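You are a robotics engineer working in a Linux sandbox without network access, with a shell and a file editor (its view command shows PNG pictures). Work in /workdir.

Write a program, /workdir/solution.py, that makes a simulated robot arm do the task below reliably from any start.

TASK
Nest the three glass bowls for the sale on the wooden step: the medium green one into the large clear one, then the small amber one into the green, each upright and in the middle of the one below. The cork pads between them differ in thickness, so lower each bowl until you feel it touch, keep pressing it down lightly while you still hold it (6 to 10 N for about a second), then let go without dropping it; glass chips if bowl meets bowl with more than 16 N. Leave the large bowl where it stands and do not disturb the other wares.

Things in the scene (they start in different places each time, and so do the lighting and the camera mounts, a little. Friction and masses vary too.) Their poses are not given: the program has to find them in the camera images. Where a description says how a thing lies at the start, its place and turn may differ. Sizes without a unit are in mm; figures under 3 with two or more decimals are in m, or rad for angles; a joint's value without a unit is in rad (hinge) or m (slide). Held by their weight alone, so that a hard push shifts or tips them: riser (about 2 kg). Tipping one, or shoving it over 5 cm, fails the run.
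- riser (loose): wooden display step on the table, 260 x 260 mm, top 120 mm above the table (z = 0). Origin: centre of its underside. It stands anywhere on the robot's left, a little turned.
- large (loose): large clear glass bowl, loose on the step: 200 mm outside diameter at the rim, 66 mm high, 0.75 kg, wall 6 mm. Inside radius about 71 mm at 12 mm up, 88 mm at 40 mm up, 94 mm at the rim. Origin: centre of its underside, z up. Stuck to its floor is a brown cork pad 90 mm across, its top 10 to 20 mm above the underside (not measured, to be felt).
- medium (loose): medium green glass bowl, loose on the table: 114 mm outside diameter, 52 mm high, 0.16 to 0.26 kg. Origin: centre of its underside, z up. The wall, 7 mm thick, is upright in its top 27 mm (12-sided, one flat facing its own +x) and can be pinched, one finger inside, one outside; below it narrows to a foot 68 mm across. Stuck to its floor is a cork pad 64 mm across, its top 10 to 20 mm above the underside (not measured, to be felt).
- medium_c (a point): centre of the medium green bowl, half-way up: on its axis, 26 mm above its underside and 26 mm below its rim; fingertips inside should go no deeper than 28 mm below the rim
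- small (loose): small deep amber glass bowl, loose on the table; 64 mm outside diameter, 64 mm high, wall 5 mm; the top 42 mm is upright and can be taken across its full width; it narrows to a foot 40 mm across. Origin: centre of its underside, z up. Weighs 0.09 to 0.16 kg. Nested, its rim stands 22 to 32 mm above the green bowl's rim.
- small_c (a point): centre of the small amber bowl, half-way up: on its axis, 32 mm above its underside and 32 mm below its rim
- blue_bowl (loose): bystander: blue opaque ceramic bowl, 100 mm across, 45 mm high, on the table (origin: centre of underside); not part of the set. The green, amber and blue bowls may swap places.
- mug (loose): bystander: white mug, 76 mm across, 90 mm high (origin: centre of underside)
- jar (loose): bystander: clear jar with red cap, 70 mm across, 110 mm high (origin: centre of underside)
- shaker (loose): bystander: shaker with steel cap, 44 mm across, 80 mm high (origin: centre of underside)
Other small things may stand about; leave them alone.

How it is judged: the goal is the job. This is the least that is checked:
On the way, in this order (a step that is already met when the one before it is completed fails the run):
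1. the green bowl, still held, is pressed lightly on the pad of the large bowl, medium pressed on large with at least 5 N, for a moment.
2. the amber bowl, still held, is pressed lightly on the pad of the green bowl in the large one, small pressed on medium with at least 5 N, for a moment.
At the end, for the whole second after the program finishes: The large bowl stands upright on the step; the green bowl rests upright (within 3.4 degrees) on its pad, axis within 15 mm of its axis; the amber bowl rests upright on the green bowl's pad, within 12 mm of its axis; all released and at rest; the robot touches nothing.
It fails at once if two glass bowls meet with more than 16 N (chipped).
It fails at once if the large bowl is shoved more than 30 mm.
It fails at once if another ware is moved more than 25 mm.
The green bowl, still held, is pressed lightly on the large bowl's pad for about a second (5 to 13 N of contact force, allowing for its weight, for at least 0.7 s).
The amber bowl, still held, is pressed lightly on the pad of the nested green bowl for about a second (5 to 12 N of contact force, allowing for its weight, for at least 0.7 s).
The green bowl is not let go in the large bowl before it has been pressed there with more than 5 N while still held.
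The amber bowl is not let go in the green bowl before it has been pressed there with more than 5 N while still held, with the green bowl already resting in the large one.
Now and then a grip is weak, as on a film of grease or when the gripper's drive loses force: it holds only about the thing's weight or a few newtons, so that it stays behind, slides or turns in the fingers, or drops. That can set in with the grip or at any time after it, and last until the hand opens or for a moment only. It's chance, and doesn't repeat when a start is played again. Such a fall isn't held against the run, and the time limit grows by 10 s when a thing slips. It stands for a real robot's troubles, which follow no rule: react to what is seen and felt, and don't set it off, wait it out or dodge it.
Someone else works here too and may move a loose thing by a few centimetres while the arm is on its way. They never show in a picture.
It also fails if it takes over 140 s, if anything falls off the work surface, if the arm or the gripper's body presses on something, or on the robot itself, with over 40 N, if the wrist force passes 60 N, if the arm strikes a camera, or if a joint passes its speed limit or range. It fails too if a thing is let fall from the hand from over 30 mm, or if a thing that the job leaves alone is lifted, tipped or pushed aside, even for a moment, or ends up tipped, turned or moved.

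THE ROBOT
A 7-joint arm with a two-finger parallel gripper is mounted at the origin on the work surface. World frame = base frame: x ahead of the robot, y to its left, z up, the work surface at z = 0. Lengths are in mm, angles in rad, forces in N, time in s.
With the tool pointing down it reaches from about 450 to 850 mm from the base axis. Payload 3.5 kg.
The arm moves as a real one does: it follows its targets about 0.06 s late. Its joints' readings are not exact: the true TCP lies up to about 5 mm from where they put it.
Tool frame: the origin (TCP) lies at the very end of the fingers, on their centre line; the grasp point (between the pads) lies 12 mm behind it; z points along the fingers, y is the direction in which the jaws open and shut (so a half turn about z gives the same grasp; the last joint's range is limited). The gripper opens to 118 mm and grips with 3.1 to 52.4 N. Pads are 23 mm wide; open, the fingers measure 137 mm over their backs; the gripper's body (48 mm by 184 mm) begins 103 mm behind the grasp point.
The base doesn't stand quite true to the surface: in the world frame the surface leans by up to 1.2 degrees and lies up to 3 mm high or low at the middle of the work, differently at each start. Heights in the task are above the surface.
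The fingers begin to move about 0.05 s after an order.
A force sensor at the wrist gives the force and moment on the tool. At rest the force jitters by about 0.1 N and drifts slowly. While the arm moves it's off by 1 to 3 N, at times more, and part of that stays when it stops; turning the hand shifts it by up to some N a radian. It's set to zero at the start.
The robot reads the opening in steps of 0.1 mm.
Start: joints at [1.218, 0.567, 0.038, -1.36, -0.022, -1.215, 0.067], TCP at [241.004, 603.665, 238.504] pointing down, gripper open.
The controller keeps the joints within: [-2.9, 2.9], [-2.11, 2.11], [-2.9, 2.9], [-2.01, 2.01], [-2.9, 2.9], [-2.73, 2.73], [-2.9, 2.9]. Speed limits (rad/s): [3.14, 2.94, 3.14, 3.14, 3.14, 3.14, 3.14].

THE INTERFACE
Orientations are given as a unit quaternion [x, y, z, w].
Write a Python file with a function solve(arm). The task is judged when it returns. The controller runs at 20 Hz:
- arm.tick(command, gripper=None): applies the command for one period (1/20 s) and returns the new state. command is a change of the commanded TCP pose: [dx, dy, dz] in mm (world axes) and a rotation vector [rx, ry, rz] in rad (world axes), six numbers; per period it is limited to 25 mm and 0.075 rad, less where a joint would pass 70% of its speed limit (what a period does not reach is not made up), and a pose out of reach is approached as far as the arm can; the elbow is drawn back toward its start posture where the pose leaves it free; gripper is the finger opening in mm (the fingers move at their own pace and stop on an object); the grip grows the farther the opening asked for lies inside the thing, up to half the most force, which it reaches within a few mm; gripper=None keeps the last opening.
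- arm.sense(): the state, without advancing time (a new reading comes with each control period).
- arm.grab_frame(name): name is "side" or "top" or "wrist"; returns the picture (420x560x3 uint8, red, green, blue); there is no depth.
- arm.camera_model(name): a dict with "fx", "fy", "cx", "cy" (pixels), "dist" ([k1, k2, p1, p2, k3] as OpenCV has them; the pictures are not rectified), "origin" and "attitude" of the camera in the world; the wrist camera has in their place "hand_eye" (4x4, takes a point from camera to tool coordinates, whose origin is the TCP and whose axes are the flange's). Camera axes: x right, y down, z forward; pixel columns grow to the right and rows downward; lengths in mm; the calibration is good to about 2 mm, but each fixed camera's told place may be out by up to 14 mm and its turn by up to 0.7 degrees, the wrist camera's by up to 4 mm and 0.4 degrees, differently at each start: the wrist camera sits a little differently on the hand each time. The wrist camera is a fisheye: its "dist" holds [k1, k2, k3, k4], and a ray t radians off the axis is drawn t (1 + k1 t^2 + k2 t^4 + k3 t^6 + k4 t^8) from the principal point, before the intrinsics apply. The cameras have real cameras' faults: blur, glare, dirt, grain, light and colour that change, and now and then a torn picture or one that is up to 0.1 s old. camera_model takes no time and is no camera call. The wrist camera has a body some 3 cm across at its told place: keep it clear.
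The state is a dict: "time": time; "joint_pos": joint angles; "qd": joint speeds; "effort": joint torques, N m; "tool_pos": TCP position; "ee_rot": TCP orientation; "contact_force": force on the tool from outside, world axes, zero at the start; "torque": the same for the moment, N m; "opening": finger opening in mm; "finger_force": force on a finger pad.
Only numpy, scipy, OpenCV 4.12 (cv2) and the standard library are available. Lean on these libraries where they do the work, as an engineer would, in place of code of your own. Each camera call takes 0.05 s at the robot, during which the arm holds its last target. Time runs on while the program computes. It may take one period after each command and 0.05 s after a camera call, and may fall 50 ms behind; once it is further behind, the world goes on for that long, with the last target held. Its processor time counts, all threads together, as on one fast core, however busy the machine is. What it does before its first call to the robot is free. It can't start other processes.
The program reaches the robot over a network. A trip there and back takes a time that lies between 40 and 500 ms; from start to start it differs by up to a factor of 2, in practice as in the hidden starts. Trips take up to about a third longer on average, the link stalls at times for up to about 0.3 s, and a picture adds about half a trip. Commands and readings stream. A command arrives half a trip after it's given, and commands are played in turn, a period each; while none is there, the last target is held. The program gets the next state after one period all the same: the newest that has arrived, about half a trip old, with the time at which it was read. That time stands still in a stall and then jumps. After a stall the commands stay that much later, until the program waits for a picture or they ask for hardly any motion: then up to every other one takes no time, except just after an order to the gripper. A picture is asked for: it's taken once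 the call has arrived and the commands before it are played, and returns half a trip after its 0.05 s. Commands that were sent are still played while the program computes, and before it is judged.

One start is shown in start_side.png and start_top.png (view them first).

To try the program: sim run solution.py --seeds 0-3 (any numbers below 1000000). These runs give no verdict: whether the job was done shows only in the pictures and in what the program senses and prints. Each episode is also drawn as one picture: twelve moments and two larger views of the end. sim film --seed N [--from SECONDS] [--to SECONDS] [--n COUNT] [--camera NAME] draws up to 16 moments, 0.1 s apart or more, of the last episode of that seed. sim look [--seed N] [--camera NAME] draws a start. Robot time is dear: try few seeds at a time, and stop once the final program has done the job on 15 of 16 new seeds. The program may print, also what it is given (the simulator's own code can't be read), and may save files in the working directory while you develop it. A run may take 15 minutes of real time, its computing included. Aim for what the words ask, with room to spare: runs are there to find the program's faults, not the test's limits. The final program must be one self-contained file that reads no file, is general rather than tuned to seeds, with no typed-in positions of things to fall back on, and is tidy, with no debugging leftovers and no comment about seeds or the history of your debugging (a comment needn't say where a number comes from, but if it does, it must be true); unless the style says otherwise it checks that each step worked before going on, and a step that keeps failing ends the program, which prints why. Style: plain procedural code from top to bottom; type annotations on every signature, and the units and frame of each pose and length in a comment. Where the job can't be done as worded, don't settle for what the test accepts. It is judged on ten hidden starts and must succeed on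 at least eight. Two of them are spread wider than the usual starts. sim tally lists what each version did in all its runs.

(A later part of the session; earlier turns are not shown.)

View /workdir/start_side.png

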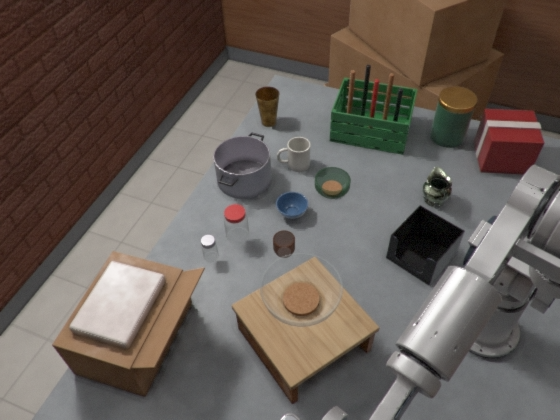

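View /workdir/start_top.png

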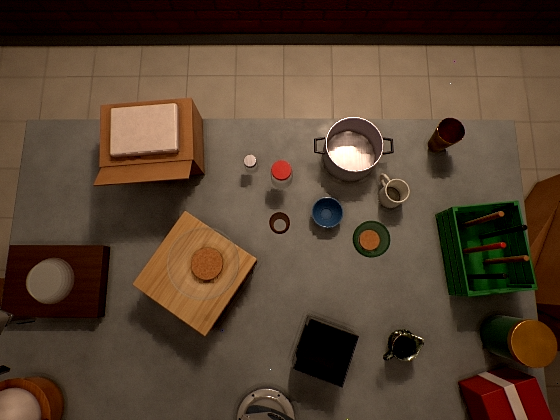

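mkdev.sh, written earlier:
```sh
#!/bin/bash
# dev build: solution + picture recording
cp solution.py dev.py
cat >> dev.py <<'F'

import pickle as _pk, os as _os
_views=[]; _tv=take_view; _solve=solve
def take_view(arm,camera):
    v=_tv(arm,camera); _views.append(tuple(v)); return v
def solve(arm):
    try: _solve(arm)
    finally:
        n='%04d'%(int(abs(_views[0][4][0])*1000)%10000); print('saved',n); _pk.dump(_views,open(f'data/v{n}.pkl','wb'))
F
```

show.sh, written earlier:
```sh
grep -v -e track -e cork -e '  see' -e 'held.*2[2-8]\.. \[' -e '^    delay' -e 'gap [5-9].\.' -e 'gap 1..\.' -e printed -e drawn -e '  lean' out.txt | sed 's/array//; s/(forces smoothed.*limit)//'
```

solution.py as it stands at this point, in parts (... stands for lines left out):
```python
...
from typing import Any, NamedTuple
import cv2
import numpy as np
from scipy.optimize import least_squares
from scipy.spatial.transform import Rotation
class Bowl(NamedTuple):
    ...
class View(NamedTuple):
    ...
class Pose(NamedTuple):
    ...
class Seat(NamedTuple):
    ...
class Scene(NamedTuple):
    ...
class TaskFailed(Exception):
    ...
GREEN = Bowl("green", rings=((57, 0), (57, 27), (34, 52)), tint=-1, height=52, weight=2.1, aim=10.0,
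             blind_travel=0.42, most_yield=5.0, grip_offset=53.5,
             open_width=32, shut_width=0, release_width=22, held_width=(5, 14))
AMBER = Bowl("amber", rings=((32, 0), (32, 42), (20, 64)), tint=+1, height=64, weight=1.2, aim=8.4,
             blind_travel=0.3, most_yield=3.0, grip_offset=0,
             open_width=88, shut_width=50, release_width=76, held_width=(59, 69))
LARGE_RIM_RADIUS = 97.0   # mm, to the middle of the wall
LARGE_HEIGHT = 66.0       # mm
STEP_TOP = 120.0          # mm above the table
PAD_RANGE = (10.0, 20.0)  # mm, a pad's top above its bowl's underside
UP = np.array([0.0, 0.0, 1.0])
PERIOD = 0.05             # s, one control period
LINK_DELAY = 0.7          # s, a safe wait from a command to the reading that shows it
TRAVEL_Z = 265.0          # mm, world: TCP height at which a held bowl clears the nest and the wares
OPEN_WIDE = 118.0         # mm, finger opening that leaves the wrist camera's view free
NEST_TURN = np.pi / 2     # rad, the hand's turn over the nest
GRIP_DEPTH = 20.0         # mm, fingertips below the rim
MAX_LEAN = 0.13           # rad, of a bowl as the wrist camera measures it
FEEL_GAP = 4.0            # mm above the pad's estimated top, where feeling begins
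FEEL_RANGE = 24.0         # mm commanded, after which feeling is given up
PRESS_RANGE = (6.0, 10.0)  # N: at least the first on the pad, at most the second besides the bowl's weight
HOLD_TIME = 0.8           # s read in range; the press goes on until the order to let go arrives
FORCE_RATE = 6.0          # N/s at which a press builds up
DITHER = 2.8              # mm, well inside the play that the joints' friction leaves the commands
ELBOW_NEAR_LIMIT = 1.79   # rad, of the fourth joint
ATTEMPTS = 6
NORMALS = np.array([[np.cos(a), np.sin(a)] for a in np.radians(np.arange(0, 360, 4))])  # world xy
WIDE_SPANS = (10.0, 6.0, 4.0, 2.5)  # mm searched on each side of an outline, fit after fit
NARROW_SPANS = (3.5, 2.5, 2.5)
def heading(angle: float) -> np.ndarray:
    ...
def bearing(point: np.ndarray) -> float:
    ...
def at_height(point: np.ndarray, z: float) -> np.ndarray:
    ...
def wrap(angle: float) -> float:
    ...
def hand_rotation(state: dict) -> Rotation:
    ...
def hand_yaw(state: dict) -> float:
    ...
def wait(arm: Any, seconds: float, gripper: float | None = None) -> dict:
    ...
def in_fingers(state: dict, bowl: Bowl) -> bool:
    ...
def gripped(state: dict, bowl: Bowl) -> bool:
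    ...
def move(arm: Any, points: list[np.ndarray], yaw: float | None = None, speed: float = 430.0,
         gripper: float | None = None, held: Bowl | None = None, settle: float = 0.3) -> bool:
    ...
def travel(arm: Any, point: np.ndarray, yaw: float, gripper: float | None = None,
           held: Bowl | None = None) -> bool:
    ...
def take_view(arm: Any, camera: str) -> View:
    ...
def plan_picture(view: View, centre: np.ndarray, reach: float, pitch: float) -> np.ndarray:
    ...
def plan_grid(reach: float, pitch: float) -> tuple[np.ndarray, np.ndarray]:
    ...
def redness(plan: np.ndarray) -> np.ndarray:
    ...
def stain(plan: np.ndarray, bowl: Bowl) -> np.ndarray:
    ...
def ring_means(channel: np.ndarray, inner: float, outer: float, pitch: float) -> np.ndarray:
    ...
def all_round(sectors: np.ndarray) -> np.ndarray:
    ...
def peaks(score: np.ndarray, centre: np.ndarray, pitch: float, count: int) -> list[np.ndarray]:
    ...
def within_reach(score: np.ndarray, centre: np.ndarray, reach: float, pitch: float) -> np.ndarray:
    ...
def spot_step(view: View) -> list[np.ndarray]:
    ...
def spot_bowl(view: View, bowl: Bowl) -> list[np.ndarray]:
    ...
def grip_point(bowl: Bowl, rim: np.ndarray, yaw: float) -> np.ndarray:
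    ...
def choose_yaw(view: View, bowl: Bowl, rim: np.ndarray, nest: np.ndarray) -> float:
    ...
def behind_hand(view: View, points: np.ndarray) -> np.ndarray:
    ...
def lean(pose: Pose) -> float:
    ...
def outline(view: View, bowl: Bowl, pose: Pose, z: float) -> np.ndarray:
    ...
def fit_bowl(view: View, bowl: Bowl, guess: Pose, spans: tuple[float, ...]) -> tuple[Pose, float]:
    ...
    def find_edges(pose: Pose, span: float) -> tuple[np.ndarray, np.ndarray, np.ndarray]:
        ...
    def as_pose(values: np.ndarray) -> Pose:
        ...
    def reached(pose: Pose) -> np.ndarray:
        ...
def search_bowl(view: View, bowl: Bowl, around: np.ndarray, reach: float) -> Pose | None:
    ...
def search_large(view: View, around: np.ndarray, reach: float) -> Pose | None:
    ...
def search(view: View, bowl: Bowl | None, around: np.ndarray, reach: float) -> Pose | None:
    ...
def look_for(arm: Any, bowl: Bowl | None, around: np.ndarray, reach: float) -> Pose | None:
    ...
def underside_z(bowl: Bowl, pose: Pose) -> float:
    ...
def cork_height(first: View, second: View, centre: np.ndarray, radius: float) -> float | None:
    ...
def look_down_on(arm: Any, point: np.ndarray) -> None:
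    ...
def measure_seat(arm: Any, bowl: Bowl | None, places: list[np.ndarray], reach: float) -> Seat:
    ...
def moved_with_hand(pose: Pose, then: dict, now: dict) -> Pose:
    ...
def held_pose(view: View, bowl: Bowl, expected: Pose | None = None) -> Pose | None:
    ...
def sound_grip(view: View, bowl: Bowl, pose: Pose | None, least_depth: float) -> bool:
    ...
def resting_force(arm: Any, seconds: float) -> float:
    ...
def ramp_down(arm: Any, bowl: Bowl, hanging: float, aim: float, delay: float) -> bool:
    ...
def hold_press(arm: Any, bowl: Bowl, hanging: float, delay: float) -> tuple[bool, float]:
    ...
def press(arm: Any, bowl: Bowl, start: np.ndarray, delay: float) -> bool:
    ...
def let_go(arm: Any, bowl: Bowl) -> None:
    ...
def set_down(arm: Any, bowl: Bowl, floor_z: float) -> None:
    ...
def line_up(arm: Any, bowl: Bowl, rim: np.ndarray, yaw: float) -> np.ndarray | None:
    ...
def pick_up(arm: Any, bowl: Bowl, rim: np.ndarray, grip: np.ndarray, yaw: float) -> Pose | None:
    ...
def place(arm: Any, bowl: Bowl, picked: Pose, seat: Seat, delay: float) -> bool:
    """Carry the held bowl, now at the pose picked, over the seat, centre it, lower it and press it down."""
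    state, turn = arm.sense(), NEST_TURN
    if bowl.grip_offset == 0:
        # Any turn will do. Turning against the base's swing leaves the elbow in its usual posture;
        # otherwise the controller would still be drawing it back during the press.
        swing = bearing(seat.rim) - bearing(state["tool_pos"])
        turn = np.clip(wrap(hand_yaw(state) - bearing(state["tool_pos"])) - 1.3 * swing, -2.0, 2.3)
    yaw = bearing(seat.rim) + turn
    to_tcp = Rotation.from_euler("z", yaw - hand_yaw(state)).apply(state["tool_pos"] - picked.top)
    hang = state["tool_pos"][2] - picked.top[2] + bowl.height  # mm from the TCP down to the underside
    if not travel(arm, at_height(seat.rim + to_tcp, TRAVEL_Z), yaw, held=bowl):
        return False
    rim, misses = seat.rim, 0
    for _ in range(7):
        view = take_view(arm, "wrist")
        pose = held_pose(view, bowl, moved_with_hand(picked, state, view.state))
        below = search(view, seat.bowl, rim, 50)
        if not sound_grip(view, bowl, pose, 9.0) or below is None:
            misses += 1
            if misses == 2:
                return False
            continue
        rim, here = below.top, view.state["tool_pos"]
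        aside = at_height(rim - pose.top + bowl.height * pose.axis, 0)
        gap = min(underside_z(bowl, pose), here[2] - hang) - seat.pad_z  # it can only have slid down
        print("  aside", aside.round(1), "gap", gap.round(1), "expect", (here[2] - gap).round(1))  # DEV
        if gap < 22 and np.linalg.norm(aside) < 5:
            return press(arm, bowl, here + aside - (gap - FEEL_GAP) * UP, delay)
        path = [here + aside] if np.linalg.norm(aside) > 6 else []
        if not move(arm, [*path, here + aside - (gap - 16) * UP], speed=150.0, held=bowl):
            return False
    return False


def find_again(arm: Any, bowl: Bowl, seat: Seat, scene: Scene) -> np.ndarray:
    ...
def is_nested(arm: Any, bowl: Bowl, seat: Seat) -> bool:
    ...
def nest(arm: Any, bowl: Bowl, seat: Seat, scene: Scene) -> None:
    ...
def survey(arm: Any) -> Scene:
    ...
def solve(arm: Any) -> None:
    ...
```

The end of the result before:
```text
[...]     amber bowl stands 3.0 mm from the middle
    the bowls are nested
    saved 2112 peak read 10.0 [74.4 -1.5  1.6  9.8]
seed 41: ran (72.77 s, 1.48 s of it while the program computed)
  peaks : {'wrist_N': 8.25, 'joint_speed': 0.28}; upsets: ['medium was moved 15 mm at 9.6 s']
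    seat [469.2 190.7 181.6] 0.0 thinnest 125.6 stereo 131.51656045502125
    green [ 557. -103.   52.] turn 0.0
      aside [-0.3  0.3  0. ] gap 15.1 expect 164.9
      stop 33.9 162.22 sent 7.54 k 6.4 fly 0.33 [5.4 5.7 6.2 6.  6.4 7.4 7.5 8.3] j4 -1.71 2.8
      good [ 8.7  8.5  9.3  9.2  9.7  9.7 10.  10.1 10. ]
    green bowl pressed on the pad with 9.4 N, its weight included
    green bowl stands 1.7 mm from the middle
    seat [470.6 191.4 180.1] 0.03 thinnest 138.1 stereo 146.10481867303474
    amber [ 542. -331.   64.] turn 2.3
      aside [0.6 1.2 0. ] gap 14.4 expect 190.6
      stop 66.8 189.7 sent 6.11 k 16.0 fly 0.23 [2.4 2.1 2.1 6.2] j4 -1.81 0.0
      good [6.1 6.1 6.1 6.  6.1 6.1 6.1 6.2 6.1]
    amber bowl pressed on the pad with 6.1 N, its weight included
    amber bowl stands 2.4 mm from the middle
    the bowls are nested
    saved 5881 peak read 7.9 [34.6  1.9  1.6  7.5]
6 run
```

```bash
cd /workdir; python3 - <<'E'
import numpy as np,pickle,glob
from solution import *
np.set_printoptions(linewidth=250,suppress=True,precision=3)
X=[];Y=[]
for f in sorted(glob.glob('data/l????.npy')):
    n=f[6:10]; L=np.load(f); V=[View(*v).state for v in pickle.load(open(f'data/v{n}.pkl','rb'))]; V=[s for s in V if s]
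    for a,b in zip(V,V[1:]):
        if a['finger_force']>10 and b['finger_force']>10 and a['tool_pos'][2]<90 and b['tool_pos'][2]>250:
            tu=lambda s: wrap(hand_yaw(s)-bearing(s['tool_pos'])); db=bearing(b['tool_pos'])-bearing(a['tool_pos'])
            i=min(np.searchsorted(L[:,0],b['time']+12.5),len(L)-1); j=np.searchsorted(L[:,0],L[i,0]-2)
            if L[i,13]<-1.86: continue
            X.append([db,tu(b)-tu(a),a['joint_pos'][2],1]); Y.append(b['joint_pos'][2]-L[i,12])
            if abs(tu(b)-1.57)>.05: print(n,np.array([tu(a),*X[-1][:3],b['joint_pos'][2],L[i,12],L[i,13],(L[i,12]-L[j,12])*500]))
X=np.array(X);Y=np.array(Y); c=np.linalg.lstsq(X,Y,rcond=None)[0]; print(c,(Y-X@c).std(),len(Y)); c=np.linalg.lstsq(X[:,:3],Y,rcond=None)[0]; print(c,(Y-X[:,:3]@c).std())
L=np.load('data/l8980.npy'); print(L[(L[:,0]>56)&(L[:,0]<82)][::14][:,[0,1,2,5,12,13]])
E
```

```text
2112 [ 2.17   0.985 -1.283 -0.005  0.011 -0.053 -1.736 -0.713]
4703 [ 0.216  0.818 -1.064 -0.056 -0.014 -0.087 -1.854 -0.608]
5881 [ 2.287  0.923 -1.2   -0.012  0.007 -0.075 -1.808 -0.722]
5931 [-0.303  0.648 -0.843 -0.025  0.002 -0.021 -1.611 -0.301]
8980 [ 0.896  0.85  -1.102 -0.85  -0.658 -0.179 -1.816 10.396]
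[0.171 0.114 0.623 0.081] 0.030541616310087682 36
[0.258 0.124 0.609] 0.03490705482170467
[[ 56.042   0.    264.794  -1.106  -0.809  -1.608]
 [ 57.633  -6.438 264.576  -1.13   -0.655  -1.614]
 [ 59.25    0.    207.394  -1.105  -0.474  -1.743]
 [ 59.867  -0.78  207.676  -0.837  -0.455  -1.749]
 [ 60.675   0.    197.746  -1.108  -0.396  -1.765]
 [ 61.375   2.771 196.554  -1.058  -0.356  -1.774]
 [ 62.075   2.771 196.545   0.169  -0.324  -1.78 ]
 [ 62.775   2.771 196.184  -0.218  -0.298  -1.786]
 [ 63.467   2.771 195.79   -0.85   -0.276  -1.791]
 [ 64.167   2.771 195.364  -0.6    -0.258  -1.796]
 [ 64.825   2.771 194.736  -1.429  -0.243  -1.799]
 [ 65.567   2.771 194.509  -0.482  -0.229  -1.803]
 [ 66.267   2.771 194.082  -0.751  -0.217  -1.806]
 [ 66.933   2.771 193.547  -1.349  -0.207  -1.808]
 [ 67.667   2.771 193.234  -0.52   -0.198  -1.811]
 [ 68.375   2.771 192.809  -0.681  -0.19   -1.813]
 [ 69.017   2.771 192.341  -1.001  -0.183  -1.815]
 [ 69.733   2.771 191.927  -1.179  -0.177  -1.817]
 [ 70.467   2.771 191.711   0.801  -0.171  -1.818]
 [ 71.167   2.771 191.169   0.968  -0.166  -1.82 ]
 [ 71.742   2.771 190.813   0.975  -0.162  -1.821]
 [ 72.575   2.777 190.552   1.06   -0.157  -1.822]
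 [ 73.225   2.779 190.156   5.142  -0.154  -1.824]
 [ 73.975   0.    190.156   5.499  -0.15   -1.824]
 [ 74.667   4.    190.058  12.278  -0.146  -1.824]
 [ 75.358   0.    198.239  -0.998  -0.144  -1.818]
 [ 76.075  -0.754 198.958  -1.109  -0.139  -1.815]
 [ 76.725   0.    192.968  -0.987  -0.136  -1.821]
 [ 77.475  -0.029 191.729  -0.96   -0.133  -1.824]
 [ 78.083  -0.029 191.423  -1.212  -0.131  -1.824]
 [ 78.875  -0.029 190.913  -1.23   -0.128  -1.826]
 [ 79.533  -0.029 190.551  -1.072  -0.126  -1.826]
 [ 80.175  -0.023 190.282   1.66   -0.124  -1.827]
 [ 80.942   0.    190.129   7.73   -0.122  -1.827]
 [ 81.65    0.    190.089  10.634  -0.121  -1.827]]
```

```bash
cd /workdir; python3 - <<'E'
s=open('solution.py').read()
a="        turn = np.clip(wrap(hand_yaw(state) - bearing(state[\"tool_pos\"])) - 1.3 * swing, -2.0, 2.3)\n"
assert a in s
s=s.replace(a,'''        counter_turn = -2.0 * swing - 4.8 * state["joint_pos"][2]  # factors fitted to this arm's runs
        turn = np.clip(wrap(hand_yaw(state) - bearing(state["tool_pos"])) + counter_turn, -2.2, 2.3)
''')
open('solution.py','w').write(s)
E
./mkdev.sh
mk(){ cp dev.py $1; cat >> $1 <<E

_s2=solve
def solve(arm):
    st={'done':set(),'n':0,'shut':0}
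    class B:
        def __getattr__(self,n): return getattr(arm,n)
        def tick(self,c,g=None):
            s=arm.sense(); p=s['tool_pos']; b='g' if s['opening']<20 else 'a'
            if st['n']:
                st['n']-=1
                if st['n']==0: g=st['shut']
            elif s['finger_force']>10 and b not in st['done'] and ($2 if b=='g' else $3):
                st['done'].add(b); st['n']=7; st['shut']=0 if b=='g' else 50; g=16 if b=='g' else 70; print('DROP',b,p.round())
            return arm.tick(c,g)
    _s2(B())
E
}
mk d1.py "p[2]>70" "p[2]>80"; mk d2.py "p[2]>250 and p[1]>100 and abs(c[2])>.5 and np.hypot(c[0],c[1])<1" "p[2]>250 and p[1]>100 and abs(c[2])>.5 and np.hypot(c[0],c[1])<1"
sim run d1.py --seeds 38,39 > out.txt; sim run d2.py --seeds 38,41 >> out.txt; bash show.sh | grep -v -e stop' ' -e good -e aside; ls pics | tail -4; grep drawn out.txt
```

```text
seed 38: ran (79.12 s, 3.6 s of it while the program computed)
  peaks : {'wrist_N': 8.77, 'joint_speed': 0.27}; upsets: ['medium was moved 34 mm at 9.8 s']
    seat [461.9 169.  178. ] 0.0 thinnest 122.0 stereo 126.35073769551457
    green [ 488. -157.   52.] turn 1.9
    DROP g [ 532. -195.   86.]
    green bowl slipped or could not be seated
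    green [ 507. -233.   50.] turn 2.3
    green bowl pressed on the pad with 9.6 N, its weight included
    green bowl stands 1.5 mm from the middle
    seat [462.7 172.  176.1] 0.031 thinnest 134.1 stereo 137.49209536759832
    amber [ 575. -277.   64.] turn 0.2
    amber bowl is not where it was expected
    stopped: the amber bowl is not seen standing upright anywhere
    saved 4703 peak read 9.0 [48.   2.1  1.   8.7]
seed 39: ran (82.59 s, 3.3 s of it while the program computed)
  peaks : {'wrist_N': 7.9, 'joint_speed': 0.3}
    seat [511.3 281.4 186.2] 0.0 thinnest 130.2 stereo 134.93038258548302
    green [ 533. -112.   52.] turn -0.6
    DROP g [ 485. -145.   78.]
    green bowl slipped or could not be seated
    green [ 473. -157.   45.] turn -0.4
    green bowl pressed on the pad with 8.2 N, its weight included
    green bowl stands 0.7 mm from the middle
    seat [511.5 281.2 186.7] 0.006 thinnest 144.7 stereo 153.11527189405473
    amber [ 677. -100.   64.] turn -0.3
    DROP a [671. -97.  82.]
    amber bowl slipped or could not be seated
    stopped: the amber bowl is not seen standing upright anywhere
    saved 5931 peak read 8.3 [44.5  1.7  0.6  8.1]
2 run
seed 38: stopped at 150.01 s: out of time (150.01 s, 2.06 s of it while the program computed)
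  peaks : {'wrist_N': 7.0, 'joint_speed': 0.4}; upsets: ['medium was moved 34 mm at 9.8 s']
    seat [462.  168.8 178. ] 0.0 thinnest 122.0 stereo 126.21329435929994
    green [ 488. -157.   52.] turn 1.9
    DROP g [509. 192. 265.]
    green bowl slipped or could not be seated
    green [459. 167. 175.] turn 1.6
      light [6.3 6.2 6.2 6.1 6.2 6.2 6.3 6.2 6.3 6.3 6.3 6.3 6.3 6.4 6.1 6. ] 5.8
    green bowl pressed on the pad with 8.2 N, its weight included
    green bowl stands 1.9 mm from the middle
    seat [463.4 171.7 175.5] 0.028 thinnest 133.5 stereo 137.18904007964932
    amber [ 575. -277.   64.] turn 0.2
    DROP a [466. 170. 265.]
    amber bowl slipped or could not be seated
    amber [459. 176. 200.] turn 1.6
      light [] 2.7
      SLIDE 115.8 176.93 sent 5.37 k 4.0 fly 0.26 [4.8 4.8 4.8 4.8 4.9 4.  3.8 3.7] j4 -1.86 0.0
      light [] 4.6
    amber bowl slipped or could not be seated
    amber [ 561. -281.   67.] turn 0.22
    saved 4703 peak read 7.1 [51.2  1.   0.2  7. ]
seed 41: ran (102.06 s, 1.44 s of it while the program computed)
  peaks : {'wrist_N': 8.04, 'joint_speed': 0.36}; upsets: ['medium was moved 15 mm at 9.6 s']
    seat [469.2 190.7 181.6] 0.0 thinnest 125.6 stereo 131.51733066074684
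    green [ 557. -103.   52.] turn 0.0
    DROP g [518. 209. 265.]
    green bowl slipped or could not be seated
    green [474. 196. 178.] turn 0.4
    green bowl pressed on the pad with 8.9 N, its weight included
    green bowl stands 2.1 mm from the middle
    seat [472.9 194.7 179.5] 0.033 thinnest 137.5 stereo 146.11437611346298
    amber [ 542. -331.   64.] turn 2.3
    DROP a [473. 195. 264.]
    amber bowl slipped or could not be seated
    amber [473. 194. 209.] turn 0.4
    amber bowl pressed on the pad with 8.6 N, its weight included
    amber bowl stands 2.2 mm from the middle
    the bowls are nested
    saved 5881 peak read 8.0 [97.8 -1.7  0.4  7.8]
2 run
look_62.png
look_7.png
look_8.png
look_9.png
seed 38 drawn, picture: /workdir/pics/film_44_38.png
seed 39 drawn, picture: /workdir/pics/film_44_39.png
seed 38 drawn, picture: /workdir/pics/film_46_38.png
seed 41 drawn, picture: /workdir/pics/film_46_41.png
```

View /workdir/pics/film_44_39.png

View /workdir/pics/film_44_38.png

```bash
cd /workdir; awk '/^seed 38: stopped/,/saved/' out.txt | sed 's/array//' | grep -v track
```

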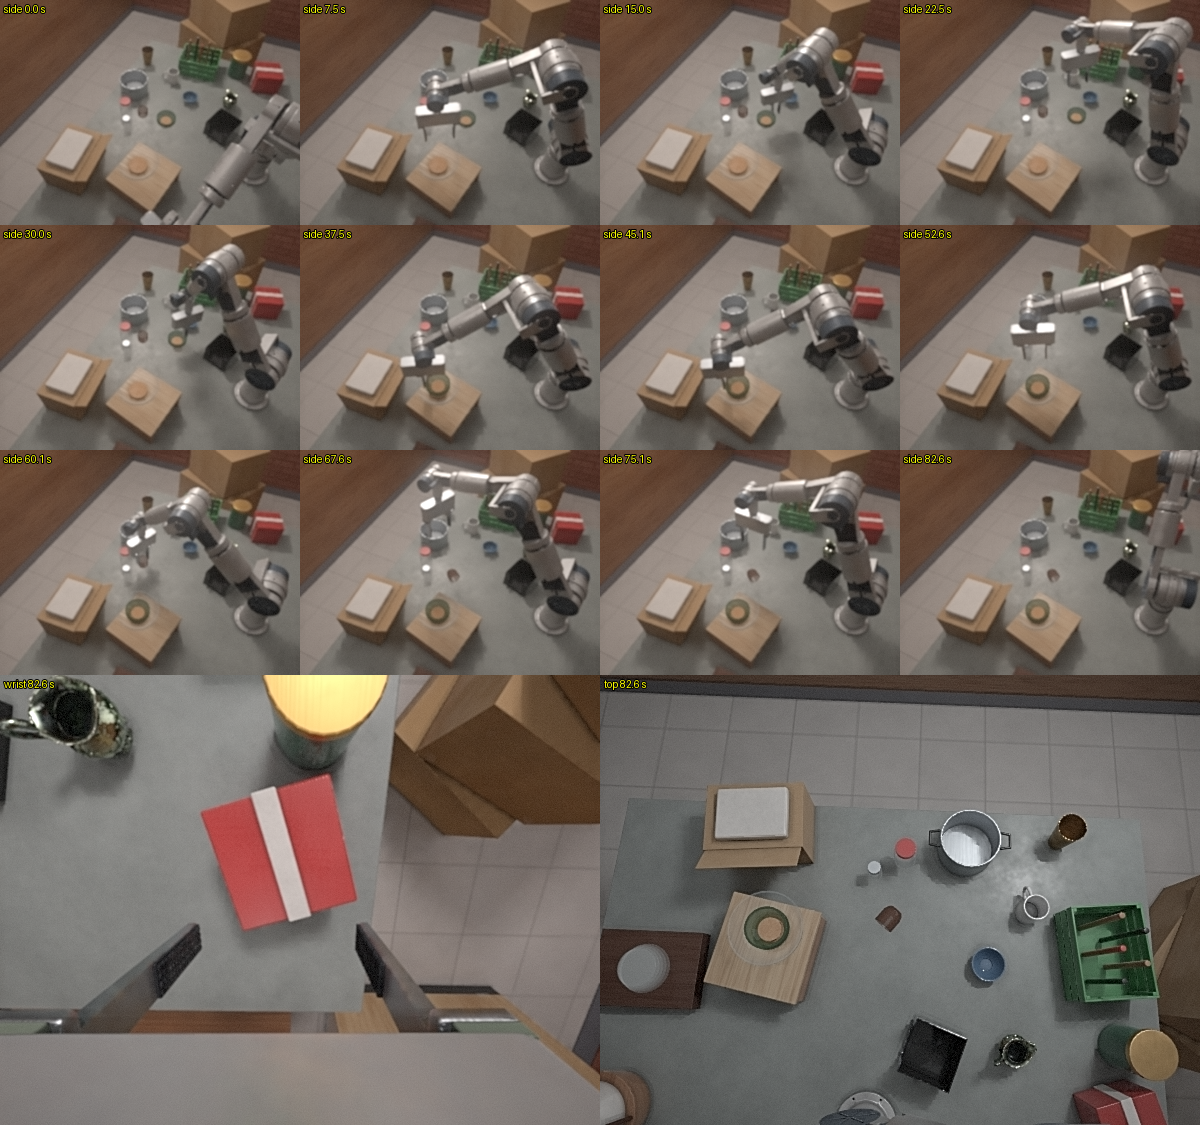

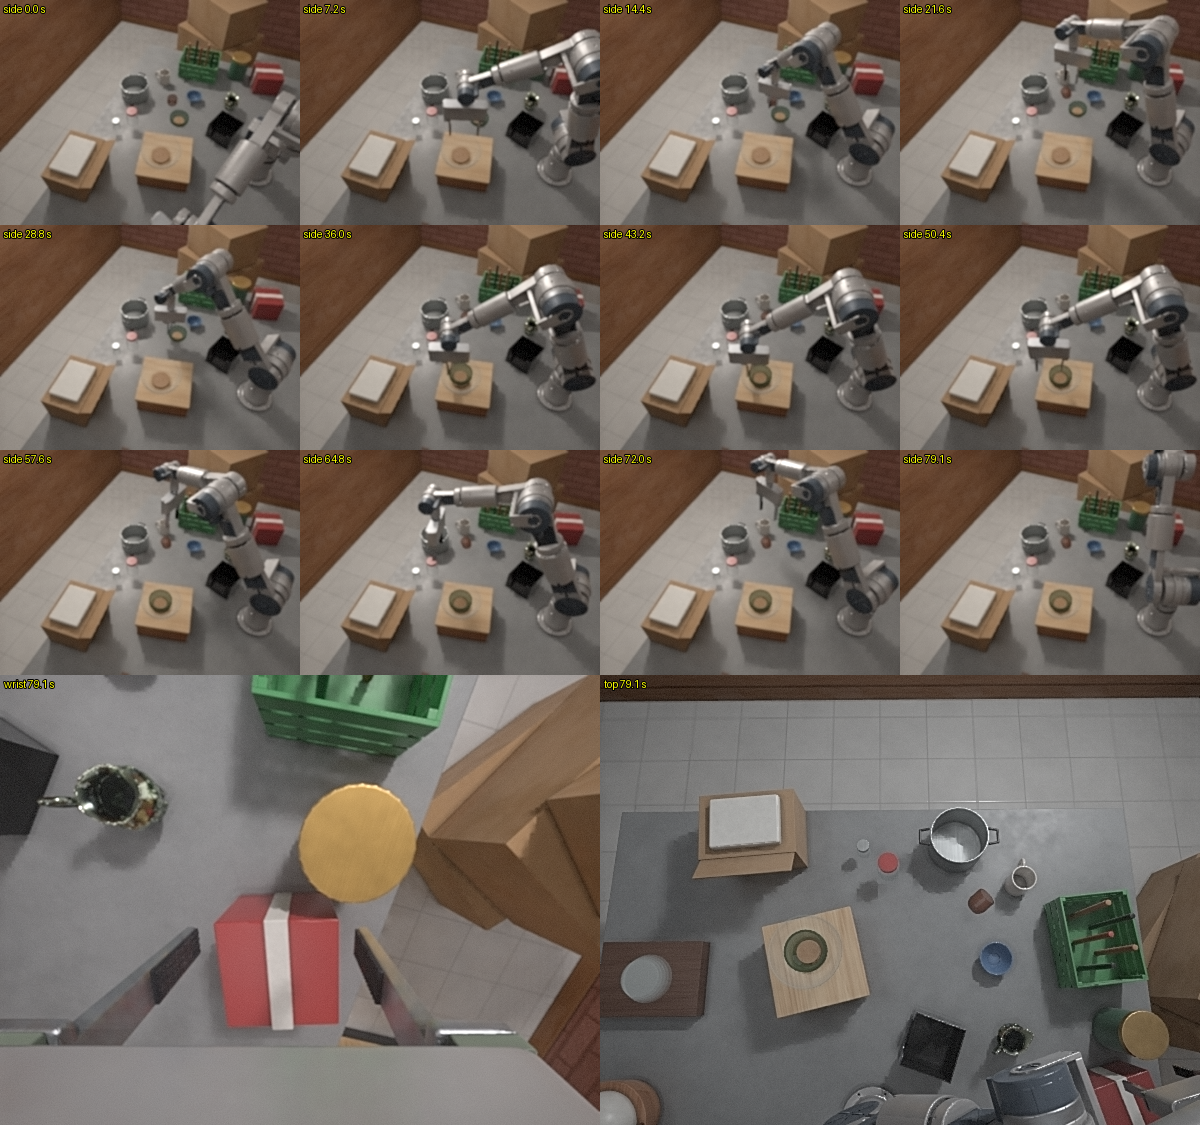

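```text
seed 38: stopped at 150.01 s: out of time (150.01 s, 2.06 s of it while the program computed)
  peaks (forces smoothed over 0.04 s; joint_speed as a share of its limit): {'wrist_N': 7.0, 'joint_speed': 0.4}; upsets: ['medium was moved 34 mm at 9.8 s']
  printed:
    delay 0.4977999999999999 [0.6167 0.5333 0.6583]
      cork 0.94 0.07
    seat [462.  168.8 178. ] 0.0 thinnest 122.0 stereo 126.21329435929994
    green [ 488. -157.   52.] turn 1.9
      see 11.8 [ 477.7 -198.4   51.1] 0.8
      see 13.8 [ 479.2 -196.8   52.3] 0.6
      held 16.8 (([ -5.3, -52.5, -20.5]), 1.3) 6.9 26.2 [ 0.3  0.  -1.7]
      held 20.8 (([ -5.3, -52.5, -20.5]), 1.2) 6.9 26.2 [ 0.4 -0.  -1.9]
      aside [-0.6  2.6  0. ] gap 106.5 expect 158.4
    DROP g [509. 192. 265.]
    green bowl slipped or could not be seated
    green [459. 167. 175.] turn 1.6
      see 27.4 [459.8 167.7 176.9] 1.4
      held 30.4 (([  0.9, -52.5, -22.4]), 1.7) 7.0 25.3 [ 0.   0.  -1.9]
      held 32.4 (([  0.9, -52.5, -22.4]), 1.7) 7.0 25.3 [ 0.2 -0.  -1.8]
      aside [-0.4  1.4  0. ] gap 108.0 expect 156.8
      held 34.3 (([  0.9, -52.5, -22.4]), 1.7) 7.0 25.3 [ 0.2 -0.2 -1.8]
      aside [-0.   1.8  0. ] gap 14.8 expect 156.7
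      stop 44.5 154.63 sent 6.8 k 13.0 fly 0.35 [1.5 6.4] j4 -1.76 2.8
      light [6.3 6.2 6.2 6.1 6.2 6.2 6.3 6.2 6.3 6.3 6.3 6.3 6.3 6.4 6.1 6. ] 5.8
      stop 50.8 154.73 sent 2.37 k 16.0 fly 0.36 [1.4 2.  5. ] j4 -1.75 2.8
      good [6.5 7.7 8.  8.7 8.6 8.6 8.7 8.5 8.6]
    green bowl pressed on the pad with 8.2 N, its weight included
    green bowl stands 1.9 mm from the middle
      lean 1.1 floor 124.9
      cork 0.96 0.4
    seat [463.4 171.7 175.5] 0.028 thinnest 133.5 stereo 137.18904007964932
    amber [ 575. -277.   64.] turn 0.2
      see 63.4 [ 560.2 -281.1   65.6] 0.7
      see 65.1 [ 560.8 -281.2   66.7] 0.6
      held 68.1 (([ -2.6,   0.6, -18.2]), 1.9) 63.3 26.2 [-0.4 -0.2 -0.9]
      held 72.8 (([ -2.6,   0.6, -18.2]), 2.0) 63.3 26.2 [-0.1 -0.  -1.2]
      aside [-6.7  7.2  0. ] gap 81.7 expect 183.7
    DROP a [466. 170. 265.]
    amber bowl slipped or could not be seated
    amber [459. 176. 200.] turn 1.6
      see 82.5 [466.4 172.8 200.3] 1.3
      see 83.7 [464.2 173.  200.5] 1.7
      held 86.8 (([ -0. ,   0.9, -20.3]), 2.4) 62.2 26.2 [ 0.2 -0.3 -1.3]
      held 88.9 (([ -0.1,   0.9, -20.3]), 2.3) 62.2 26.2 [ 0.2  0.2 -0.9]
      aside [-0.4  2.1  0. ] gap 83.7 expect 181.7
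      held 90.7 (([ -0.1,   0.9, -20.3]), 2.4) 62.2 26.2 [ 0.4 -0.1 -1.1]
      aside [0.7 1.9 0. ] gap 14.6 expect 181.7
      stop 103.5 180.38 sent 6.3 k 12.2 fly 0.29 [1.3 1.5 1.4 1.5 4.9 4.8 4.9 4.9] j4 -1.85 0.0
      light [] 2.7
      SLIDE 115.8 176.93 sent 5.37 k 4.0 fly 0.26 [4.8 4.8 4.8 4.8 4.9 4.  3.8 3.7] j4 -1.86 0.0
      light [] 4.6
    amber bowl slipped or could not be seated
    amber [ 561. -281.   67.] turn 0.22
      see 131.3 [ 557.9 -280.8   63.8] 0.6
      held 134.4 (([  2.9,   1. , -23.7]), 0.6) 62.2 26.2 [-0.3 -0.4 -1.1]
      held 139.3 (([  2.9,   1. , -23.7]), 0.6) 62.2 26.2 [-0.3 -0.2 -1.3]
      aside [-3.8  4.9  0. ] gap 86.4 expect 177.7
      held 141.4 (([  2.9,   1. , -23.7]), 0.7) 62.2 26.2 [-0.   0.2 -1.2]
      aside [ 1.1 -0.   0. ] gap 15.5 expect 177.8
    saved 4703 peak read 7.1 [51.2  1.   0.2  7. ]
```

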